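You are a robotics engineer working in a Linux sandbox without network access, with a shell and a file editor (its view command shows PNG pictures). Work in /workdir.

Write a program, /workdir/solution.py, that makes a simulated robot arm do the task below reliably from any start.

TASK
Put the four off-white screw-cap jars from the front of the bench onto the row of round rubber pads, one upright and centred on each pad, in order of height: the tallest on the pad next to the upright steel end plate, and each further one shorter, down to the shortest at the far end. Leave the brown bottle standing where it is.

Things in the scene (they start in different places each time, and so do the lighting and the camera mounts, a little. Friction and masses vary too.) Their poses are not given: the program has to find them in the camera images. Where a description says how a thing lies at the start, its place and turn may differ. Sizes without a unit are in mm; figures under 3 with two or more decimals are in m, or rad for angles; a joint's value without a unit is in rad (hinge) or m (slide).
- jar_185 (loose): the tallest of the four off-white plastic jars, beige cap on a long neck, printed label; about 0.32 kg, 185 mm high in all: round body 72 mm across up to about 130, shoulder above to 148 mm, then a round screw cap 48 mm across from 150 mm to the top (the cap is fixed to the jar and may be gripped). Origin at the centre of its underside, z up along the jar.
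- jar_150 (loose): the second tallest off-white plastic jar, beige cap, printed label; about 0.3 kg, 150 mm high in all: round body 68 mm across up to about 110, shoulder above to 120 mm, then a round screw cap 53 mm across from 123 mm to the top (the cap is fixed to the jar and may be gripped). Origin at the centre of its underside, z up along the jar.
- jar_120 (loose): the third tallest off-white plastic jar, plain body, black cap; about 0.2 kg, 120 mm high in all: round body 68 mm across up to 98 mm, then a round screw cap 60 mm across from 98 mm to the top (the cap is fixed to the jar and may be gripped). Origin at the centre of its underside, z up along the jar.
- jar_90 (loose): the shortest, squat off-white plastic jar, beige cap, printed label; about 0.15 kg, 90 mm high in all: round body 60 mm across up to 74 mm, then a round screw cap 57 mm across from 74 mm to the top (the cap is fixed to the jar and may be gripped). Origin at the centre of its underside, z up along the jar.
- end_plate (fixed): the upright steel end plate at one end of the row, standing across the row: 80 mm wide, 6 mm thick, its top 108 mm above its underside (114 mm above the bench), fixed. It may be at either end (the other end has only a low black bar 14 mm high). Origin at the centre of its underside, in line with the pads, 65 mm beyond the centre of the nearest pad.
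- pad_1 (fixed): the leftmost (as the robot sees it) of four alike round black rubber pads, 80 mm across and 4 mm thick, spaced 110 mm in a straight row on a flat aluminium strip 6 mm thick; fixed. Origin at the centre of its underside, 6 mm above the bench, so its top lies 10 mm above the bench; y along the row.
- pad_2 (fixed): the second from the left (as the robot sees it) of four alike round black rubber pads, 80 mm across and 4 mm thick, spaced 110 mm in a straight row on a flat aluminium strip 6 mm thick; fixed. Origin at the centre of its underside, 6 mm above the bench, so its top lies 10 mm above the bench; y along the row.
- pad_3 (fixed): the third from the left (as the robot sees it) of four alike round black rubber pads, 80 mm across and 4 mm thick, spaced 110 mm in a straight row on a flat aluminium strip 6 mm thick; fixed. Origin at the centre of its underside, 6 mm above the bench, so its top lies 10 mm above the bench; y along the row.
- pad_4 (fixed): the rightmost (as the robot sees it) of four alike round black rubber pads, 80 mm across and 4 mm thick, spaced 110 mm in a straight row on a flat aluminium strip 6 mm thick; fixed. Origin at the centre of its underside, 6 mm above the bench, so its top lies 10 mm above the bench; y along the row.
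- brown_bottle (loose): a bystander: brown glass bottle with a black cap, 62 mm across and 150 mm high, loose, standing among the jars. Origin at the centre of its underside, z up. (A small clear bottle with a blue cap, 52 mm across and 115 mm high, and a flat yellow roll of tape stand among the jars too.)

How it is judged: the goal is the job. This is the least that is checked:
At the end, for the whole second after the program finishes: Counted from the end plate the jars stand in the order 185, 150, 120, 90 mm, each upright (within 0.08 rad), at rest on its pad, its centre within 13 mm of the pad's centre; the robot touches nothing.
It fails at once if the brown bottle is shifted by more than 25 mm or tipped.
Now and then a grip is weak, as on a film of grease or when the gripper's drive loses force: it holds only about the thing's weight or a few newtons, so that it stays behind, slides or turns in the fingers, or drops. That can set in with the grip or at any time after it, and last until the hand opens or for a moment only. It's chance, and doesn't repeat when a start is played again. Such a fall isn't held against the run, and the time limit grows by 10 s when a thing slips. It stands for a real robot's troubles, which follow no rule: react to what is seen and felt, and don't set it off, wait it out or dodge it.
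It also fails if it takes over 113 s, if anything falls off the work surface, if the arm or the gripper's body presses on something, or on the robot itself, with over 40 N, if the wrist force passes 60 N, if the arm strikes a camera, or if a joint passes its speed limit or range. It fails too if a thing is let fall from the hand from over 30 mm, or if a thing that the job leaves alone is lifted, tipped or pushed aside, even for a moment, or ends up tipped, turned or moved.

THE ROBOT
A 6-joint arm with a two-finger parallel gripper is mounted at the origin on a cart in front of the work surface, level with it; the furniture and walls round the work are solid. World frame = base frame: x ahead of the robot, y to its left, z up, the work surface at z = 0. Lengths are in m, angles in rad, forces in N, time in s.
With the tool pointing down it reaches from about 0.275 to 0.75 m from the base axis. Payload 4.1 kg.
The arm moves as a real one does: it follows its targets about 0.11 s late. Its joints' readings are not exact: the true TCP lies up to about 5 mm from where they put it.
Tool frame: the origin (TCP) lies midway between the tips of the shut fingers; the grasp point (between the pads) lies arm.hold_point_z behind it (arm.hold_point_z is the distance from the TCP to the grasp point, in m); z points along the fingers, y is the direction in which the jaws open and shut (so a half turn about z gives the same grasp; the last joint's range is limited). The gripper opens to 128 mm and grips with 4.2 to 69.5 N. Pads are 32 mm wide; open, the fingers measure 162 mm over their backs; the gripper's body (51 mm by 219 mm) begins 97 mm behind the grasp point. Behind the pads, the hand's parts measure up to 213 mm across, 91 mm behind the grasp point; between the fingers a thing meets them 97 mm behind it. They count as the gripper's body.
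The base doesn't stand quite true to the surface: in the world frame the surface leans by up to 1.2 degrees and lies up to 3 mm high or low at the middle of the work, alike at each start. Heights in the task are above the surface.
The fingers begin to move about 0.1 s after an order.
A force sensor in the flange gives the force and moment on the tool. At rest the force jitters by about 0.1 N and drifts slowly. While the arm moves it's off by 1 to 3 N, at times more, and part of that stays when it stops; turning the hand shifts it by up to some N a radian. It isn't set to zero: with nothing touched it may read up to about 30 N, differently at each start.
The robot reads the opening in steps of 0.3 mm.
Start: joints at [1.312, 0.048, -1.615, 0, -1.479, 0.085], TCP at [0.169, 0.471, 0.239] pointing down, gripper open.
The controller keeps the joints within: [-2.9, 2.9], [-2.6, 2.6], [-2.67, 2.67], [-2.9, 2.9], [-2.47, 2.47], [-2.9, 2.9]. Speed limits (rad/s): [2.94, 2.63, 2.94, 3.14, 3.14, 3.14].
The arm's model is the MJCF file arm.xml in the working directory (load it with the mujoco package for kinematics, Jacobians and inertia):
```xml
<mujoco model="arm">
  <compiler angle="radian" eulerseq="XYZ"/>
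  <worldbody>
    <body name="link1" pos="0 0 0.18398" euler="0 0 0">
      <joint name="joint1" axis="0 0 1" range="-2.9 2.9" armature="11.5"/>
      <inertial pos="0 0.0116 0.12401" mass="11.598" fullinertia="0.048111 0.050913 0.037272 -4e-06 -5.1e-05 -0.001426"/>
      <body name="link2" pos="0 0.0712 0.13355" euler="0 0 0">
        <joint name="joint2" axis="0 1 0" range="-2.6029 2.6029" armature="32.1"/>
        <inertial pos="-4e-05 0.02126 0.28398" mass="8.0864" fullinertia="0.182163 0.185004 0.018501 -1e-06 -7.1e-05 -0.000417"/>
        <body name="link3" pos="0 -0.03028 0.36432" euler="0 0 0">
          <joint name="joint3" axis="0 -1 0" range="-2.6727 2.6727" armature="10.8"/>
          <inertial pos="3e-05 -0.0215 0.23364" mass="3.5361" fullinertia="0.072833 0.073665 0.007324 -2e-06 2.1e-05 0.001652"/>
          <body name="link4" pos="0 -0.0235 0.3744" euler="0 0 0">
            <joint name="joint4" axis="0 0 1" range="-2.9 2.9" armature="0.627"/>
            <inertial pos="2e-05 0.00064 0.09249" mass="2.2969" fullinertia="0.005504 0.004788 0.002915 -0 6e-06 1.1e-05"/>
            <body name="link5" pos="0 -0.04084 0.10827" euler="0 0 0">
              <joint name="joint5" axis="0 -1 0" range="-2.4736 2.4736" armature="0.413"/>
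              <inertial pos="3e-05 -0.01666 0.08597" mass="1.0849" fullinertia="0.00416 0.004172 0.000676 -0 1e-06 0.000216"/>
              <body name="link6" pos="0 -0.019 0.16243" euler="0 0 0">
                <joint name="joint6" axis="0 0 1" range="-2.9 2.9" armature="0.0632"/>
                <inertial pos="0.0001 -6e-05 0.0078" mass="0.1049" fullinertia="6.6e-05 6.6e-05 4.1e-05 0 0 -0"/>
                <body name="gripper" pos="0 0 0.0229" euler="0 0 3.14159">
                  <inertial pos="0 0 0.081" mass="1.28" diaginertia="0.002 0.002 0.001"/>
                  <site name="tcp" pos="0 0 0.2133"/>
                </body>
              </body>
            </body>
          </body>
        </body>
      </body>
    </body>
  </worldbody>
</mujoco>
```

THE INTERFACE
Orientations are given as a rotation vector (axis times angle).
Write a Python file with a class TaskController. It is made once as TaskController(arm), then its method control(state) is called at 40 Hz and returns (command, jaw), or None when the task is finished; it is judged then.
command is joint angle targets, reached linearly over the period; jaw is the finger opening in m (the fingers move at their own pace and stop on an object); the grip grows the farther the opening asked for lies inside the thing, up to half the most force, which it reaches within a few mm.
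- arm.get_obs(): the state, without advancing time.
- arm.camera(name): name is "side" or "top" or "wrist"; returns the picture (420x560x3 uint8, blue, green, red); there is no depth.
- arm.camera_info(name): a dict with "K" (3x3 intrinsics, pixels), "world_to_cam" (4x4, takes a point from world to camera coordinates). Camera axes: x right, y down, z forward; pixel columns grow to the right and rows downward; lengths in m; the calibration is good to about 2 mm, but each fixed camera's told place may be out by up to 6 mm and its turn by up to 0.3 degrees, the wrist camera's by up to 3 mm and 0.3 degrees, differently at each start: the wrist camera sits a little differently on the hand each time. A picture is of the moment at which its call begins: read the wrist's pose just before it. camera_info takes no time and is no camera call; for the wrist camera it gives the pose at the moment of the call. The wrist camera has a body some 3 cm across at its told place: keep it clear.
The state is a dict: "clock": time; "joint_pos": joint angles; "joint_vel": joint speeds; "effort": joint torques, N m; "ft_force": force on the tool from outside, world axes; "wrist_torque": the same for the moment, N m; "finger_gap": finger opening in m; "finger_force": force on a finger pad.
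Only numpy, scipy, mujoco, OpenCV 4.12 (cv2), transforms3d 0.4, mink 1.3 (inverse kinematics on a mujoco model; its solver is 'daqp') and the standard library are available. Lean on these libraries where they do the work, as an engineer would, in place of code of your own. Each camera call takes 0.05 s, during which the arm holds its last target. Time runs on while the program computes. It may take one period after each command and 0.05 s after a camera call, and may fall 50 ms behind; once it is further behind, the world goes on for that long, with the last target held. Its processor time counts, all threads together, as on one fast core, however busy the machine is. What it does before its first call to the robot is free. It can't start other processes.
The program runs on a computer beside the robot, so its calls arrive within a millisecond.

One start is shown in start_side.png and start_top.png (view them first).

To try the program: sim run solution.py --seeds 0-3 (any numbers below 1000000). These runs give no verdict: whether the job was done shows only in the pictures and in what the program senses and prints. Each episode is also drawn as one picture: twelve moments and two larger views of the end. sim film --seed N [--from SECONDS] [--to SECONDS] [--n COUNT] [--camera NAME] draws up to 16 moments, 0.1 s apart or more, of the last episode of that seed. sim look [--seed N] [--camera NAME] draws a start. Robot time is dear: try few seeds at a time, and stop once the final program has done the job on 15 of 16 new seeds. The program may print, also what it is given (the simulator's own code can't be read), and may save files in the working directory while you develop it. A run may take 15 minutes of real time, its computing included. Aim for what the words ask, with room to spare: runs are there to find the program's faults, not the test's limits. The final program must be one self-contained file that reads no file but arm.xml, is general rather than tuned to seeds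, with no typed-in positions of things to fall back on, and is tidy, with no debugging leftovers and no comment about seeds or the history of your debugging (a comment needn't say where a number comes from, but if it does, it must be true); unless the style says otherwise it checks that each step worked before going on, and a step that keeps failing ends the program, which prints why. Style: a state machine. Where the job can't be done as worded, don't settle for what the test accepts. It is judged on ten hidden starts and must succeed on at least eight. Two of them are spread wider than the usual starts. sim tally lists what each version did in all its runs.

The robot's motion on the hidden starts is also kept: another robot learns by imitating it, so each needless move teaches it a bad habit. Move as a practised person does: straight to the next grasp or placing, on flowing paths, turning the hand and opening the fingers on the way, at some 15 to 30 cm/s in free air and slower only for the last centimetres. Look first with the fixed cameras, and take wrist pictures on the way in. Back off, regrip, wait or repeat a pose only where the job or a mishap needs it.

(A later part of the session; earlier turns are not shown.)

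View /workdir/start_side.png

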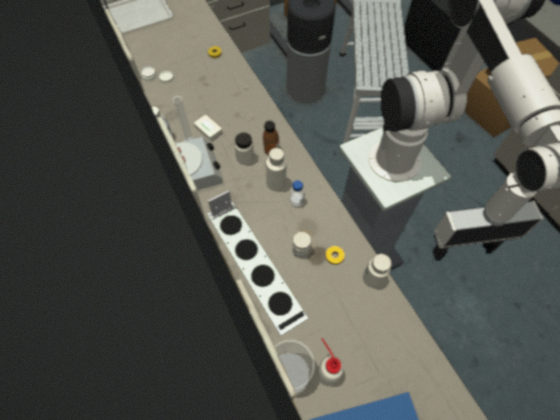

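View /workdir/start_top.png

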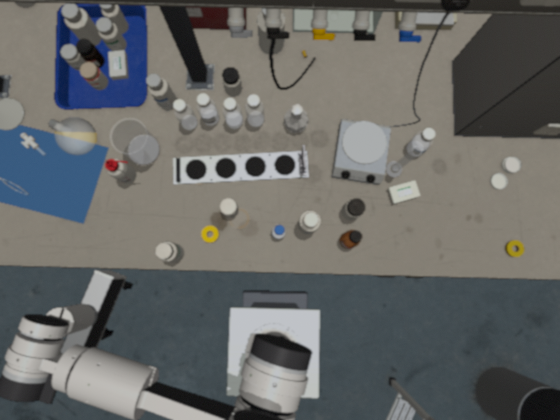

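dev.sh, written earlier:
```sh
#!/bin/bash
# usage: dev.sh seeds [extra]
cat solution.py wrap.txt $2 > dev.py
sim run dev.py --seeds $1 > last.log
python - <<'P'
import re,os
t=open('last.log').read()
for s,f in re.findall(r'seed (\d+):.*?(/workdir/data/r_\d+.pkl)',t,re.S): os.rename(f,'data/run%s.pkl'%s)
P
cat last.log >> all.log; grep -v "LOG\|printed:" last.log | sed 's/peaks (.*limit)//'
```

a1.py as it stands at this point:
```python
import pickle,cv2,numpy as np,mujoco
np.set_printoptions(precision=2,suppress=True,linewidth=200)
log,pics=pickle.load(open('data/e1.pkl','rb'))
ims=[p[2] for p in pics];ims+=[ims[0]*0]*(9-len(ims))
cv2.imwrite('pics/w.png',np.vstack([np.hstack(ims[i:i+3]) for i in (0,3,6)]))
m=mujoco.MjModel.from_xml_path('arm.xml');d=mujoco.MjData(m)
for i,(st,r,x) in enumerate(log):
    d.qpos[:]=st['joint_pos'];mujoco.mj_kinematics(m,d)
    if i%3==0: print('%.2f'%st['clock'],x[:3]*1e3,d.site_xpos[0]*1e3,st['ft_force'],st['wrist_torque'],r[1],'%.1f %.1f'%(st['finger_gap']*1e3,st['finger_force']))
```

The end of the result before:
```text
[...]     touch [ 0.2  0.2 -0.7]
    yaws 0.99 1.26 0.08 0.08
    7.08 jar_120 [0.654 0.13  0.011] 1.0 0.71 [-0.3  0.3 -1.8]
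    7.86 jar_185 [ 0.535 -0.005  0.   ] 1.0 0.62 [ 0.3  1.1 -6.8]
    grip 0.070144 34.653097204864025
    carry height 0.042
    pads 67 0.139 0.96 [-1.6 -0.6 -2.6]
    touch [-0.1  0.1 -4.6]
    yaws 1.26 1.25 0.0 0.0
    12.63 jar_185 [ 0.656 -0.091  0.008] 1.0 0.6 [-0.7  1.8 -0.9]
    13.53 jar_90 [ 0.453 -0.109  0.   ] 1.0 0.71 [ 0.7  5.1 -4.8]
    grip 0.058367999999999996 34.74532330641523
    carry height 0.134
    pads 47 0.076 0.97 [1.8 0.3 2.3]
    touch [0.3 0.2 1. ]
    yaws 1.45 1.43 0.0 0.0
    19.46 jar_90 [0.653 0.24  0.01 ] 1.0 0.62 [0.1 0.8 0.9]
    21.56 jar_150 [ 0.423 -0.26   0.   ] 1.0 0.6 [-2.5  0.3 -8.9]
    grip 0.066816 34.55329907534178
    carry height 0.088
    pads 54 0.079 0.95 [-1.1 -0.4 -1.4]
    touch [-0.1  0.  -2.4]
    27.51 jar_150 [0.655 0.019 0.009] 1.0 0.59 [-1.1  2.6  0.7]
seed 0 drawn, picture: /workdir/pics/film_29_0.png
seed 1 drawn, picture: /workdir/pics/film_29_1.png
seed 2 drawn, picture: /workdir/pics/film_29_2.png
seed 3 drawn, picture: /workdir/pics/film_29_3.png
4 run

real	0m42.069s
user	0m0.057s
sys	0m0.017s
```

View /workdir/pics/film_29_2.png

```bash
cd /workdir; cat > an.py <<'E'
import pickle,cv2,numpy as np,mujoco,sys
np.set_printoptions(precision=1,suppress=True,linewidth=200)
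def load(s):
    f=open(f'data/run{s}.pkl','rb');L=[]
    try:
        while 1:L.append(pickle.load(f))
    except EOFError: return L
m=mujoco.MjModel.from_xml_path('arm.xml');d=mujoco.MjData(m)
def fk(st):
    d.qpos[:]=st['joint_pos'];mujoco.mj_kinematics(m,d);return d.site_xpos[0]-.0115*d.site_xmat[0].reshape(3,3)[:,2]
if __name__=='__main__':
    L=load(sys.argv[2]);a,b=map(float,sys.argv[3:5])
    if sys.argv[1]=='pics':
        ims=[]
        for _,_,ps in L:
            for n,o,i,im in ps:
                if a<=o['clock']<=b: im=im.copy();cv2.putText(im,'%.2f'%o['clock'],(5,410),0,.8,(0,0,255),2);ims.append(cv2.resize(im,None,fx=.8,fy=.8))
        ims+=[ims[0]*0]*(-len(ims)%4)
        cv2.imwrite('pics/w.png',np.vstack([np.hstack(ims[i:i+4]) for i in range(0,len(ims),4)]))
    else:
        for st,p,_ in [l for l in L if a<=l[0]['clock']<=b][::int(sys.argv[5])]:
            print('%.2f'%st['clock'],p[:3]*1e3,'%.2f %.2f %.0f'%(p[3],p[4],p[5]*1e3),fk(st)*1e3,st['ft_force'],st['wrist_torque']*10,'%.1f %.1f'%(st['finger_gap']*1e3,st['finger_force']))
E
python an.py pics 0 0 99; python an.py log 0 11.5 14.3 2
```

View /workdir/pics/w.png

```bash
cd /workdir; ./dev.sh 4-11 | grep -v drawn
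```

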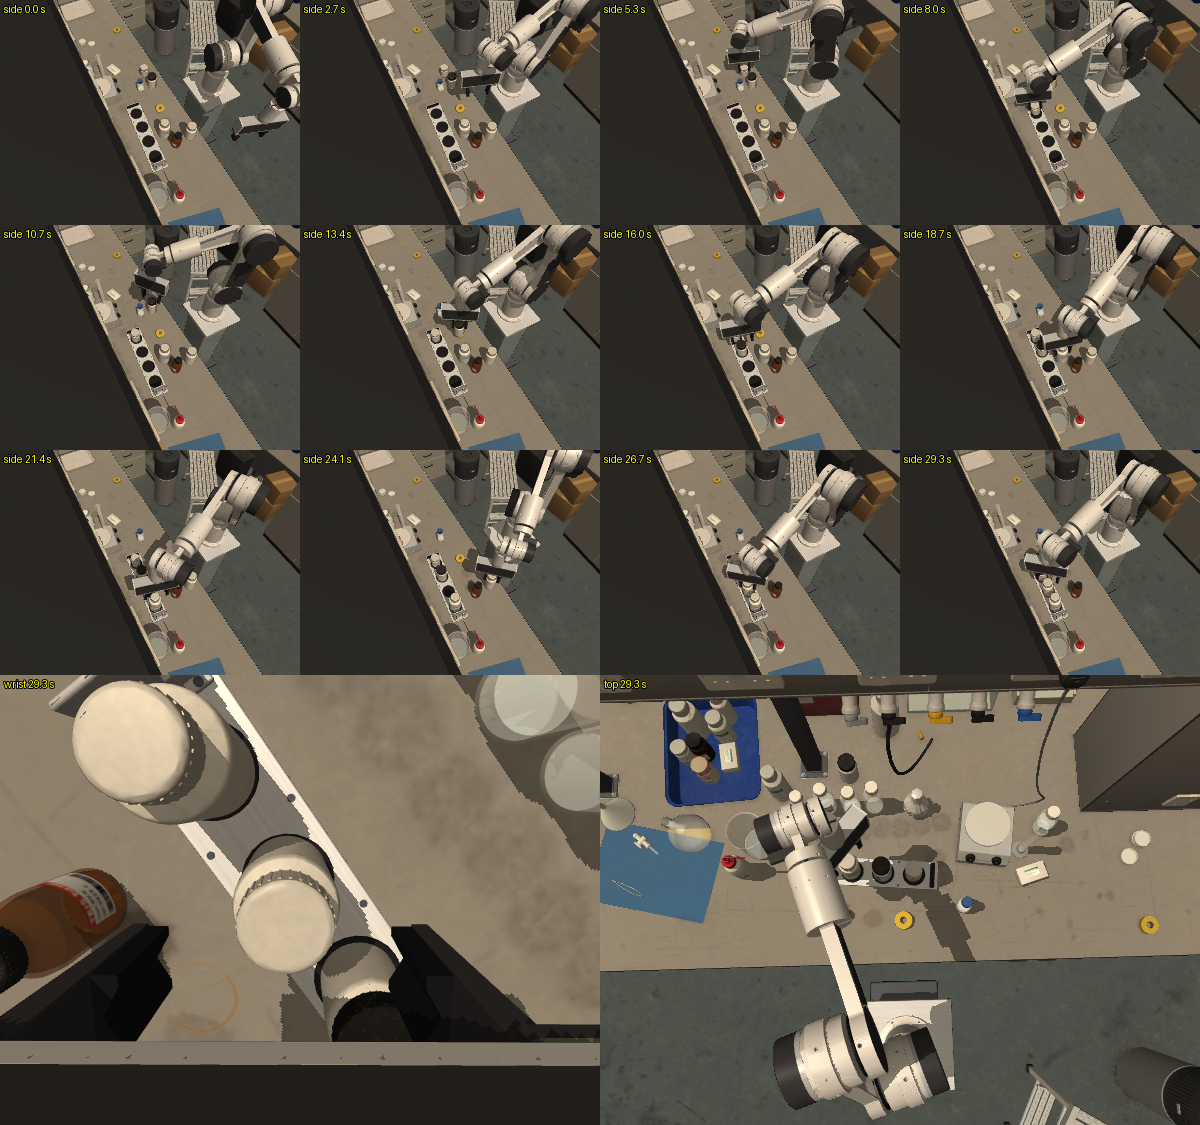

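```text
11.52 [503.9 209.7 129.1] 1.22 0.00 41 [493.9 233.3 129.3] [  2.5   5.5 -14.1] [ 1.4 -1.4 -0.7] 67.1 34.7
11.57 [508.8 200.1 129. ] 1.22 0.00 41 [496.8 222.9 129.4] [  2.    6.4 -13.4] [ 1.4 -1.4 -0.7] 67.1 34.7
11.62 [514.6 191.  129. ] 1.22 0.00 41 [500.4 212.7 129.6] [  1.7   5.1 -12.5] [ 1.3 -1.2 -0.7] 67.1 34.7
11.67 [521.1 182.5 128.9] 1.22 0.00 41 [504.8 202.8 129.7] [  2.3   4.6 -12.3] [ 1.1 -1.1 -0.6] 67.1 34.7
11.72 [528.5 174.6 128.8] 1.22 0.00 41 [510.1 193.5 129.8] [  2.4   4.5 -12.2] [ 1.1 -1.2 -0.7] 67.1 34.7
11.77 [536.5 167.5 128.7] 1.22 0.00 41 [516.2 184.6 129.9] [  2.3   4.9 -12.8] [ 1.2 -1.3 -0.7] 67.1 34.7
11.87 [545.2 161.2 128.6] 1.22 0.00 41 [529.6 170.3 129.8] [  2.5   4.1 -12.9] [-0.5 -3.1 -0.7] 67.1 34.7
11.92 [554.5 155.6 128.4] 1.22 0.00 41 [534.7 166.4 129.3] [  4.2   6.3 -12. ] [ 2.  -1.5 -0.7] 67.1 34.7
11.97 [564.1 150.7 128.2] 1.22 0.00 41 [540.3 162.3 129. ] [  1.8   6.2 -14. ] [ 2.1 -0.1 -0.6] 67.1 34.7
12.02 [574.  146.6 127.9] 1.22 0.00 41 [547.8 157.5 128.8] [  1.5   4.6 -14.2] [ 1.4 -0.2 -0.5] 67.1 34.7
12.07 [583.7 143.1 127.5] 1.22 0.00 41 [557.  152.6 128.9] [  3.    5.5 -13.2] [ 1.2 -1.2 -0.6] 67.1 34.7
12.12 [592.7 140.3 126.8] 1.22 0.00 41 [567.2 148.1 128.8] [  3.4   5.1 -12.4] [ 1.  -1.7 -0.7] 67.1 34.7
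12.17 [600.5 138.1 125.8] 1.21 0.00 41 [577.6 144.1 128.4] [  2.9   5.2 -14.3] [ 0.9 -2.  -0.7] 67.1 34.7
12.22 [606.7 136.5 124.3] 1.21 0.00 41 [587.7 140.8 127.6] [  3.4   4.8 -11.6] [ 1.  -2.4 -0.6] 67.1 34.7
12.27 [611.2 135.5 122.3] 1.21 0.00 41 [596.7 138.3 126.3] [  3.1   6.5 -13.2] [ 1.1 -2.7 -0.6] 67.1 34.7
12.32 [614.  134.8 119.8] 1.21 0.00 41 [604.4 136.4 124.4] [  4.6   6.4 -12.9] [ 1.2 -3.3 -0.7] 67.1 34.7
12.37 [615.5 134.5 117.2] 1.21 0.00 41 [610.2 135.  122.1] [  4.4   6.3 -13.2] [ 1.1 -3.4 -0.7] 67.1 34.7
12.42 [616.1 134.4 114.6] 1.21 0.00 41 [613.6 134.1 119.4] [  3.    6.8 -13. ] [ 1.  -3.2 -0.7] 67.1 34.7
12.47 [616.3 134.3 112.3] 1.21 0.00 41 [615.1 133.7 116.5] [  3.7   7.  -12.4] [ 1.2 -3.1 -0.7] 67.1 34.7
12.52 [616.3 134.3 110.4] 1.21 0.00 41 [615.5 133.6 113.9] [  3.8   7.1 -13.6] [ 1.6 -2.5 -0.7] 67.1 34.7
12.57 [616.3 134.3 108.9] 1.21 0.00 41 [615.2 133.5 111.9] [  3.3   7.4 -13.1] [ 1.5 -2.  -0.7] 67.1 34.7
12.62 [616.3 134.3 107.6] 1.21 0.00 41 [614.7 133.5 110.5] [  2.9   6.3 -12.6] [ 1.4 -1.6 -0.7] 67.1 34.7
12.67 [616.3 134.3 106.6] 1.21 0.00 41 [614.5 133.5 109.3] [  2.5   5.7 -13.3] [ 1.4 -1.7 -0.7] 67.1 34.7
12.72 [616.3 134.3 105.7] 1.21 0.00 41 [614.6 133.7 108.6] [  2.7   6.  -13.4] [ 1.4 -1.5 -0.7] 67.1 34.7
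12.77 [616.3 134.3 104.8] 1.21 0.00 41 [615.2 134.  108.3] [  3.1   6.4 -12.5] [ 1.6 -1.8 -0.8] 67.1 34.7
12.82 [616.3 134.3 103.9] 1.21 0.00 41 [615.8 134.2 107.8] [  3.4   6.2 -12.8] [ 1.7 -2.1 -0.7] 67.1 34.7
12.87 [616.3 134.3 103. ] 1.21 0.00 41 [616.3 134.4 107.1] [  3.1   5.8 -12.3] [ 1.5 -2.  -0.6] 67.1 34.7
12.92 [616.3 134.3 102.1] 1.21 0.00 41 [616.6 134.4 106.1] [  3.1   5.4 -12.6] [ 1.3 -1.9 -0.6] 67.1 34.7
12.97 [616.3 134.3 101.2] 1.21 0.00 41 [616.7 134.5 104.8] [  3.7   5.4 -11.7] [ 1.3 -2.  -0.7] 67.1 34.7
13.02 [616.3 134.3 100.3] 1.21 0.00 41 [616.6 134.5 103.5] [  4.1   5.2 -12.9] [ 1.3 -2.  -0.6] 67.1 34.7
13.07 [616.3 134.3  99.4] 1.21 0.00 41 [616.5 134.4 102.1] [  4.    6.5 -12.4] [ 1.5 -2.  -0.7] 67.1 34.7
13.12 [616.3 134.3  98.5] 1.21 0.00 41 [616.3 134.4 100.9] [  2.9   6.5 -12.4] [ 1.6 -1.8 -0.6] 67.1 34.7
13.17 [616.3 134.3  97.6] 1.21 0.00 41 [616.2 134.3  99.7] [  2.7   6.2 -12.3] [ 1.4 -1.7 -0.7] 67.1 34.7
13.22 [616.3 134.3  96.7] 1.21 0.00 41 [616.1 134.3  98.8] [  3.1   5.8 -12.5] [ 1.4 -1.9 -0.7] 67.1 34.7
13.27 [616.3 134.3  95.8] 1.21 0.00 41 [616.2 134.3  97.9] [  2.5   5.9 -13.1] [ 1.3 -1.8 -0.6] 67.1 34.7
13.32 [616.3 134.3  94.9] 1.21 0.00 41 [616.2 134.3  97.1] [  2.9   5.2 -12.6] [ 1.3 -1.7 -0.6] 67.1 34.7
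13.37 [616.3 134.3  94. ] 1.21 0.00 41 [616.3 134.4  96.3] [  2.7   6.  -12.5] [ 1.4 -1.7 -0.6] 67.1 34.7
13.42 [616.3 134.3  95.6] 1.21 0.00 100 [616.4 134.4  95.6] [0.7 6.6 2.1] [ 3.7  5.3 -0.5] 67.1 34.6
13.47 [616.3 134.3  95.6] 1.21 0.00 100 [616.5 134.4  95.5] [-1.3  6.5 14.1] [ 3.7  9.6 -0.4] 67.1 34.6
13.52 [616.3 134.3  95.6] 1.21 0.00 100 [616.5 134.4  95.6] [-1.5  7.4 -0.4] [ 4.3  9.6 -0.5] 67.1 34.6
13.57 [616.3 134.3  95.6] 1.21 0.00 100 [616.5 134.4  95.6] [  2.    6.5 -10. ] [ 1.6 -1.6 -0.6] 71.7 0.0
13.62 [616.3 134.3  95.6] 1.21 0.00 100 [616.5 134.4  95.6] [ 2.4  6.4 -9.9] [ 1.5 -1.4 -0.6] 80.1 0.0
13.67 [616.3 134.3  95.7] 1.21 0.00 100 [616.5 134.4  95.6] [ 2.7  6.3 -9.8] [ 1.6 -1.6 -0.7] 89.9 0.0
13.72 [616.3 134.3  96.1] 1.21 0.00 100 [616.5 134.4  95.6] [ 2.5  6.2 -9.7] [ 1.6 -1.6 -0.7] 96.5 0.0
13.77 [616.3 134.3  97.4] 1.21 0.00 100 [616.5 134.4  95.6] [ 2.6  6.3 -9.6] [ 1.5 -1.6 -0.7] 98.8 0.0
13.82 [616.3 134.3 100.1] 1.21 0.00 100 [616.5 134.4  95.6] [ 3.   6.  -9.9] [ 1.7 -2.  -0.6] 99.6 0.0
13.87 [616.3 134.3 104.9] 1.21 0.00 100 [615.9 134.3  95.8] [ 2.3  6.4 -9.8] [ 1.7 -1.8 -0.7] 99.8 0.0
13.92 [616.3 134.3 111.9] 1.21 0.00 100 [615. 134.  97.] [  2.1   5.3 -11.2] [ 1.4 -1.7 -0.7] 99.8 0.0
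13.97 [616.3 134.3 121.1] 1.21 0.00 100 [614.2 133.8  99.9] [  1.8   6.2 -10.1] [ 1.6 -1.7 -0.6] 100.1 0.0
14.02 [616.3 134.3 132.4] 1.21 0.00 100 [613.8 133.6 105.3] [  2.2   5.9 -11.6] [ 1.4 -1.9 -0.7] 100.1 0.0
14.07 [616.3 134.3 145. ] 1.21 0.00 100 [613.8 133.6 113.4] [  3.2   7.  -10.5] [ 1.2 -1.7 -0.6] 100.1 0.0
14.12 [616.1 134.  158.2] 1.21 0.00 100 [614.1 133.7 124. ] [  3.5   5.9 -10.6] [ 1.4 -1.9 -0.7] 100.1 0.0
14.17 [615.4 132.9 170.8] 1.21 0.00 100 [614.7 133.9 136.7] [ 3.   7.  -9.2] [ 1.5 -1.9 -0.7] 100.1 0.0
14.22 [614.1 130.6 181.9] 1.21 0.00 100 [615.3 134.1 150.5] [  3.9   5.8 -10.5] [ 1.6 -1.8 -0.7] 100.1 0.0
14.27 [611.8 126.6 190.8] 1.22 0.00 100 [615.9 133.9 164.5] [  2.9   4.6 -10.4] [ 1.8 -1.9 -0.7] 100.1 0.0
```

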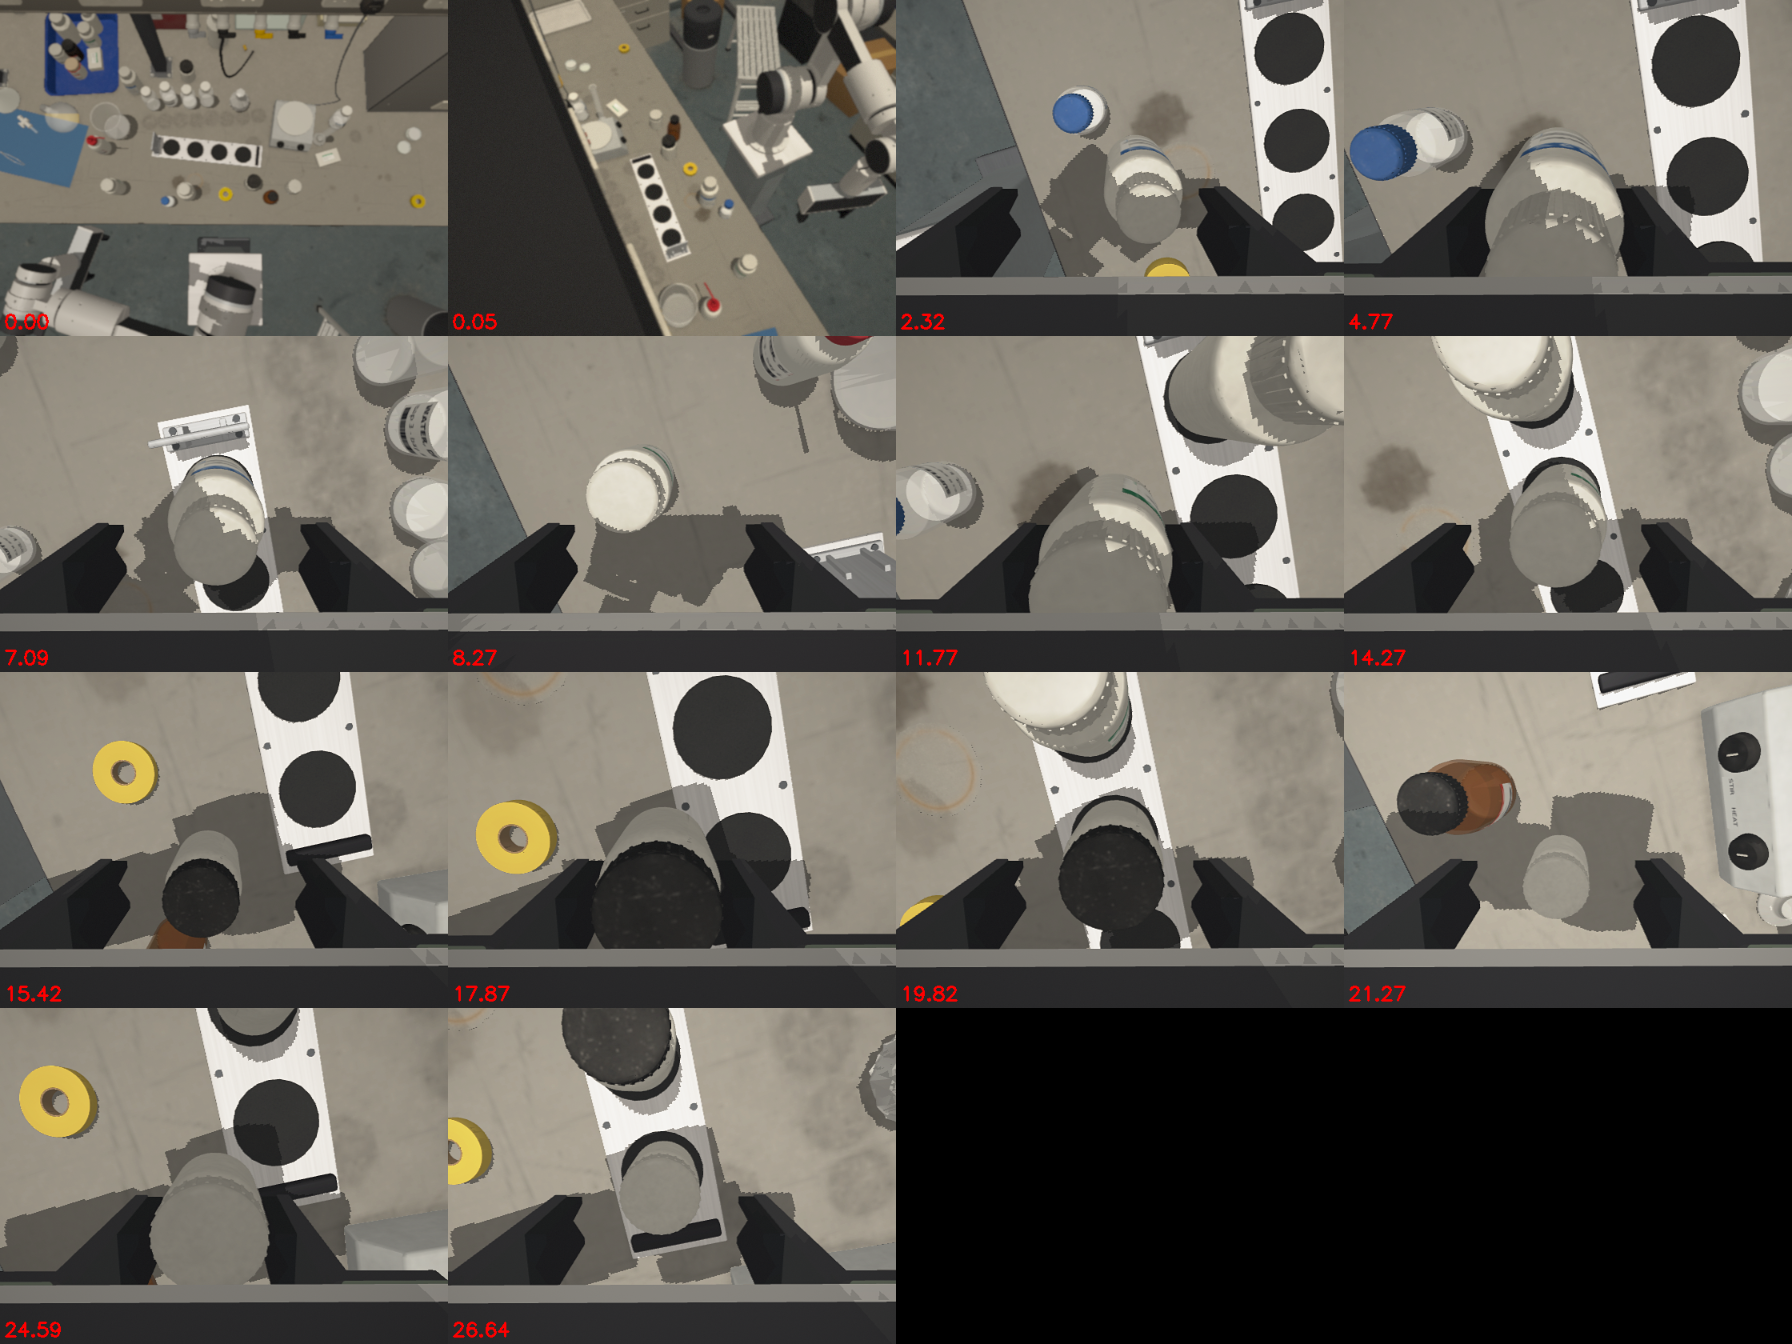

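```text
seed 4: ran (30.87 s, 0.6 s of it while the program computed)
  : {'wrist_N': 41.33, 'joint_speed': 0.31}
    yaws 0.39 0.31 0.0 0.0
    3.02 jar_120 [ 0.489 -0.007  0.   ] 0.97 0.75 [ 5.  -4.8 -3.9]
    grip 0.06656 34.7486113384366
    carry height 0.042
    pads 68 0.046 0.98 [ 8.4 -3.9 -4.7]
    touch [0.9 0.2 4.2]
    yaws 0.74 1.17 0.0 0.04
    7.38 jar_120 [0.657 0.133 0.005] 1.0 0.74 [-0.2 -0.8 -0.7]
    8.07 jar_185 [0.538 0.19  0.   ] 1.0 0.67 [ 6.5 -2.7 -9.5]
    grip 0.070656 34.699283223599195
    carry height 0.04
    pads 37 0.031 0.98 [-0.2 -0.6 -1.5]
    touch [ 0.   0.2 -5.6]
    yaws 1.03 0.95 0.0 0.08
    13.55 jar_185 [ 0.637 -0.087  0.004] 1.0 0.69 [ 0.1 -0.2 -5.6]
    15.35 jar_90 [ 0.34  -0.406  0.   ] 1.0 0.5 [ 3.4 -6.7  0.4]
    grip 0.0576 34.75727393757552
    carry height 0.129
    pads 50 0.088 0.98 [0.4 0.3 3.2]
    touch [-1.3  1.3 13.8]
    yaws 0.92 0.94 0.0 0.0
    22.10 jar_90 [0.667 0.242 0.007] 1.0 0.7 [ 1.7  3.9 -1.1]
    23.18 jar_150 [0.454 0.395 0.   ] 0.98 0.67 [ 7.4 -3.  -7.5]
    grip 0.06656 34.61753881070763
    carry height 0.039
    pads 47 0.087 0.98 [ 0.1 -0.3 -2.6]
    touch [-0.1 -0.  -5.1]
    29.52 jar_150 [0.648 0.023 0.004] 1.0 0.67 [ 0.7  0.8 -2.1]
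seed 5: ran (30.39 s, 0.57 s of it while the program computed)
  : {'wrist_N': 20.69, 'joint_speed': 0.41}
    yaws 2.45 2.44 0.0 0.02
    2.84 jar_120 [0.52  0.078 0.   ] 1.0 0.75 [ 0.1 -5.7 -5.7]
    grip 0.065792 34.7535936867007
    carry height 0.041
    pads 48 0.023 0.96 [ 2.7 -2.3 -0.3]
    touch [-0.   0.  -3.1]
    yaws 2.27 2.18 0.0 0.88
    7.22 jar_120 [0.65  0.156 0.01 ] 1.0 0.83 [-1.  1. -3.]
    8.27 jar_90 [ 0.496 -0.066  0.   ] 0.95 0.7 [ 0.   0.  -7.2]
    grip 0.058367999999999996 34.750293850083835
    carry height 0.05
    pads 35 0.121 0.98 [-0.3 -0.1  1.3]
    touch [ 0.1  0.1 -2.6]
    yaws 2.83 1.9 0.0 1.13
    13.69 jar_90 [0.656 0.265 0.011] 1.0 0.75 [ 0.3  0.  -3. ]
    14.49 jar_185 [0.503 0.296 0.   ] 1.0 0.84 [ 4.8 -1.7 -9.3]
    grip 0.070656 34.72818402573466
    carry height 0.045
    pads 36 0.023 0.98 [ 1.6  0.4 -5.7]
    touch [ 0.2 -0.  -7.7]
    yaws 1.14 1.07 0.0 0.0
    20.52 jar_185 [ 0.641 -0.064  0.005] 1.0 0.75 [ 0.9  1.  -2.3]
    22.17 jar_150 [ 0.414 -0.395  0.   ] 1.0 0.62 [-0.2 -7.  -9. ]
    grip 0.066816 34.72390070557594
    carry height 0.149
    pads 60 0.06 0.98 [ 1.3 -1.  -0.2]
    touch [0.6 0.5 3. ]
    29.04 jar_150 [0.648 0.045 0.005] 1.0 0.67 [-0.7 -0.8 -5.1]
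seed 6: ran (30.63 s, 0.58 s of it while the program computed)
  : {'wrist_N': 31.45, 'joint_speed': 0.35}
    yaws 1.32 1.3 0.01 0.0
    3.01 jar_185 [ 0.437 -0.036  0.   ] 1.0 0.71 [-2.  -4.5 -8.7]
    grip 0.070656 34.735256088897586
    carry height 0.047
    pads 43 0.065 0.97 [ 3.3 -2.3  2. ]
    touch [-0.  -0.1 -5.2]
    yaws 1.34 1.37 0.0 0.0
    8.91 jar_185 [0.575 0.311 0.012] 1.0 0.8 [ 1.3  0.4 -3.8]
    9.81 jar_90 [0.438 0.155 0.   ] 1.0 0.73 [ 3.  -0.8 -5.1]
    grip 0.058623999999999996 34.74927291223139
    carry height 0.042
    pads 32 0.031 0.98 [-0.8 -0.  -3.1]
    touch [-0.1  0.3 -5. ]
    yaws 1.34 1.34 0.0 0.0
    14.56 jar_90 [ 0.566 -0.019  0.009] 1.0 0.74 [ 1.3  1.5 -1.6]
    16.41 jar_150 [ 0.392 -0.456  0.   ] 1.0 0.65 [-5.1 -7.1 -9.6]
    grip 0.066048 34.52504313492682
    carry height 0.134
    pads 51 0.092 0.97 [ 0.1 -0.4  0.1]
    touch [0.3 0.  0.7]
    yaws 1.34 1.36 0.0 0.0
    23.36 jar_150 [0.572 0.2   0.009] 1.0 0.78 [ 1.4 -0.1 -1. ]
    24.26 jar_120 [0.355 0.263 0.   ] 1.0 0.83 [ 1.4 -2.2 -0. ]
    grip 0.065792 34.76223968958948
    carry height 0.035
    pads 30 0.069 0.98 [ 0.9 -0.3 -2.2]
    touch [0.4 0.2 2.7]
    29.28 jar_120 [0.57  0.09  0.007] 1.0 0.82 [ 0.2 -0.   0.6]
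seed 7: ran (30.35 s, 0.55 s of it while the program computed)
  : {'wrist_N': 29.54, 'joint_speed': 0.45}
    yaws 1.46 1.48 0.0 0.0
    2.00 jar_90 [0.422 0.33  0.   ] 0.94 0.69 [ 0.9 -4.9 -1.4]
    grip 0.058623999999999996 34.74784063640982
    carry height 0.063
    pads 36 0.023 0.98 [-2.3 -5.3 -3.8]
    touch [ 0.2  0.  -1.2]
    yaws 0.86 1.2 0.1 0.05
    7.67 jar_90 [ 0.591 -0.075  0.006] 1.0 0.68 [-0.8  1.  -1.3]
    8.53 jar_185 [0.475 0.028 0.   ] 1.0 0.62 [-4.1 -2.7 -4.8]
    grip 0.070144 34.75411891937256
    carry height 0.036
    pads 50 0.068 0.98 [1.2 0.3 2.9]
    touch [0.3 0.  0.3]
    yaws 1.55 1.54 0.0 0.0
    13.57 jar_185 [0.61  0.255 0.009] 1.0 0.63 [-0.9  0.3  1.6]
    15.45 jar_150 [ 0.428 -0.205  0.   ] 1.0 0.65 [-7.9 -7.6 -8.3]
    grip 0.066304 34.70721982419491
    carry height 0.042
    pads 48 0.081 0.97 [-0.5 -0.5 -0.8]
    touch [ 0.1 -0.1 -0.8]
    yaws 1.1 1.06 0.02 0.0
    21.02 jar_150 [0.603 0.144 0.008] 1.0 0.71 [-0.9  1.7  1.2]
    22.98 jar_120 [ 0.381 -0.321  0.   ] 1.0 0.71 [-6.9 -5.3 -8.2]
    grip 0.065792 34.75405413773842
    carry height 0.078
    pads 57 0.056 0.95 [-0.8  0.2 -1. ]
    touch [0.2 0.2 0.7]
    29.00 jar_120 [0.597 0.035 0.007] 1.0 0.8 [-0.6  0.5 -0.8]
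seed 8: ran (30.07 s, 0.5 s of it while the program computed)
  : {'wrist_N': 30.31, 'joint_speed': 0.44}
    yaws 1.44 1.43 0.76 0.0
    2.27 jar_120 [0.535 0.396 0.   ] 1.0 0.77 [ 3.3 -1.4  0.7]
    grip 0.066048 34.74933790974319
    carry height 0.138
    pads 40 0.023 0.98 [ 2.8 -3.5 -3.3]
    touch [ 0.5 -0.   0. ]
    yaws 2.18 2.39 0.0 0.39
    8.05 jar_120 [0.652 0.015 0.007] 1.0 0.79 [-0.5  0.5  2.1]
    8.95 jar_150 [ 0.546 -0.179  0.   ] 0.99 0.66 [-0.9 -5.8 -9.1]
    grip 0.06656 34.74801613949239
    carry height 0.041
    pads 48 0.064 0.97 [1.8 0.8 3.2]
    touch [-0.  -0.1 -4.1]
    yaws 1.08 1.06 0.0 0.0
    14.55 jar_150 [0.648 0.125 0.01 ] 1.0 0.71 [-1.6 -0.9 -6.3]
    16.70 jar_90 [ 0.441 -0.387  0.   ] 0.97 0.67 [-0.9 -1.1 -9. ]
    grip 0.058367999999999996 34.750948445289396
    carry height 0.054
    pads 47 0.066 0.97 [-1.2  0.1 -4. ]
    touch [0.  0.2 5.6]
    yaws 1.35 1.35 0.0 0.99
    21.88 jar_90 [ 0.658 -0.094  0.006] 1.0 0.72 [-0.1  1.1  0.5]
    23.15 jar_185 [0.428 0.109 0.   ] 1.0 0.68 [ 0.5 -0.3 -6.5]
    grip 0.06988799999999999 34.727606903761625
    carry height 0.089
    pads 55 0.137 0.98 [-0.  -0.7  4.1]
    touch [-0.1 -0.1 -3.1]
    28.73 jar_185 [0.641 0.235 0.01 ] 1.0 0.79 [-0.4 -2.2 -5.8]
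seed 9: ran (31.31 s, 0.63 s of it while the program computed)
  : {'wrist_N': 30.07, 'joint_speed': 0.36}
    yaws 1.11 1.28 0.0 0.69
    2.33 jar_185 [0.533 0.376 0.   ] 1.0 0.62 [-2.  -5.5 -3.2]
    grip 0.070656 34.70820687711239
    carry height 0.038
    pads 30 0.031 0.94 [-3.5 -6.9 -3.7]
    touch [-0.   0.4 -4.3]
    yaws 1.26 1.25 0.0 0.41
    8.58 jar_185 [ 0.677 -0.091  0.006] 1.0 0.65 [-0.7  0.8 -1. ]
    9.41 jar_90 [ 0.503 -0.125  0.   ] 1.0 0.62 [-9.5 -1.9 -7. ]
    grip 0.058879999999999995 34.75030754489126
    carry height 0.12
    pads 47 0.071 0.97 [0.4 1.8 2.3]
    touch [ 0.2 -0.   0.6]
    yaws 1.31 1.33 0.0 0.15
    14.93 jar_90 [0.661 0.241 0.009] 1.0 0.7 [ 1.8 -0.3  3.1]
    15.98 jar_150 [0.445 0.141 0.   ] 1.0 0.68 [-8.8 -6.1 -7.9]
    grip 0.06656 34.57149319605378
    carry height 0.044
    pads 57 0.087 0.96 [ 0.5 -1.9  0.1]
    touch [ 0.1 -0.1 -6. ]
    yaws 1.73 2.29 0.31 0.64
    21.21 jar_150 [0.672 0.019 0.009] 1.0 0.72 [ 1.2  2.2 -3.3]
    23.06 jar_120 [ 0.479 -0.38   0.   ] 1.0 0.68 [ -8.5 -10.4  -7.7]
    grip 0.065792 34.74971310555702
    carry height 0.183
    pads 64 0.145 0.98 [-0.5  2.4 -0.4]
    touch [0.5 0.2 2.1]
    29.96 jar_120 [0.666 0.131 0.008] 1.0 0.77 [-0.2  2.7  0.2]
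seed 10: ran (26.62 s, 0.42 s of it while the program computed)
  : {'wrist_N': 31.63, 'joint_speed': 0.41}
    yaws 1.26 1.21 0.0 0.0
    1.92 jar_120 [0.45  0.346 0.   ] 0.98 0.73 [-1.3 -6.5 -1.6]
    grip 0.06656 34.74830530118197
    carry height 0.037
    pads 49 0.037 0.98 [-0.3 -7.9 -2.3]
    touch [0.1 0.5 0.5]
    yaws 1.36 1.35 0.0 0.0
    6.37 jar_120 [0.625 0.192 0.008] 1.0 0.72 [-1.3  0.1 -2.3]
    7.19 jar_185 [0.456 0.123 0.   ] 1.0 0.71 [-1.6 -7.4 -9. ]
    grip 0.07039999999999999 34.51025626331102
    carry height 0.042
    pads 45 0.044 0.98 [-0.2 -0.9 -2.4]
    touch [-0.   0.2 -4.6]
    yaws 0.03 0.84 0.01 0.0
    12.24 jar_185 [ 0.608 -0.028  0.005] 1.0 0.72 [-1.7  1.7 -2. ]
    13.22 jar_90 [ 0.481 -0.082  0.   ] 1.0 0.71 [-2.1 -2.1 -9.4]
    grip 0.058367999999999996 34.752052759286016
    carry height 0.116
    pads 51 0.068 0.99 [-0.1  2.2  3.2]
    touch [ 0.   0.  -1.4]
    yaws 0.88 0.83 0.0 0.0
    19.12 jar_90 [0.633 0.303 0.008] 1.0 0.68 [-1.2  2.6  0.6]
    21.99 jar_150 [ 0.382 -0.412  0.   ] 1.0 0.59 [ -8.3 -10.3  -8.3]
    grip 0.066304 34.749701181426644
    carry height 0.142
    24.02 carry: the jar slipped
seed 11: ran (31.32 s, 0.39 s of it while the program computed)
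  : {'wrist_N': 30.6, 'joint_speed': 0.34}
    yaws 2.12 1.77 0.43 0.01
    3.52 jar_185 [ 0.528 -0.211  0.   ] 1.0 0.76 [ 10.3 -10.1  -8.9]
    grip 0.06988799999999999 34.67899892550036
    carry height 0.148
    pads 50 0.028 0.96 [14.4 -2.9 -2.6]
    touch [ 0.1  0.  -2.7]
    yaws 1.33 1.26 0.0 1.98
    9.29 jar_185 [0.545 0.036 0.007] 1.0 0.76 [ 1.4  1.9 -5.2]
    10.99 jar_90 [ 0.393 -0.382  0.   ] 1.0 0.62 [ 4.1 -9.  -8.1]
    grip 0.058367999999999996 34.76301776943728
    carry height 0.153
    pads 60 0.115 0.98 [ 1.  -0.9 -1.3]
    touch [0.2 0.8 6.9]
    yaws 1.49 1.52 0.0 0.0
    18.37 jar_90 [0.577 0.363 0.006] 1.0 0.75 [1.8 2.8 2.9]
    19.54 jar_120 [0.405 0.168 0.   ] 1.0 0.84 [12.3 -5.5 -6.5]
    grip 0.066816 34.759583476698026
    carry height 0.038
    pads 55 0.124 0.97 [ 0.4 -0.5  1. ]
    touch [ 0.3  0.1 -0.7]
    yaws 1.54 1.55 0.0 0.0
    23.87 jar_120 [0.567 0.253 0.007] 1.0 0.78 [ 1.5  2.  -0.7]
    24.77 jar_150 [0.347 0.259 0.   ] 0.97 0.7 [11.6 -5.  -7.2]
    grip 0.066304 34.50926630466711
    carry height 0.039
    pads 36 0.134 0.98 [ 1.6 -3.4 -2. ]
    touch [-0.1  0.1 -2.1]
    29.97 jar_150 [0.558 0.14  0.005] 1.0 0.76 [-0.7 -1.3 -5.6]
8 run
```

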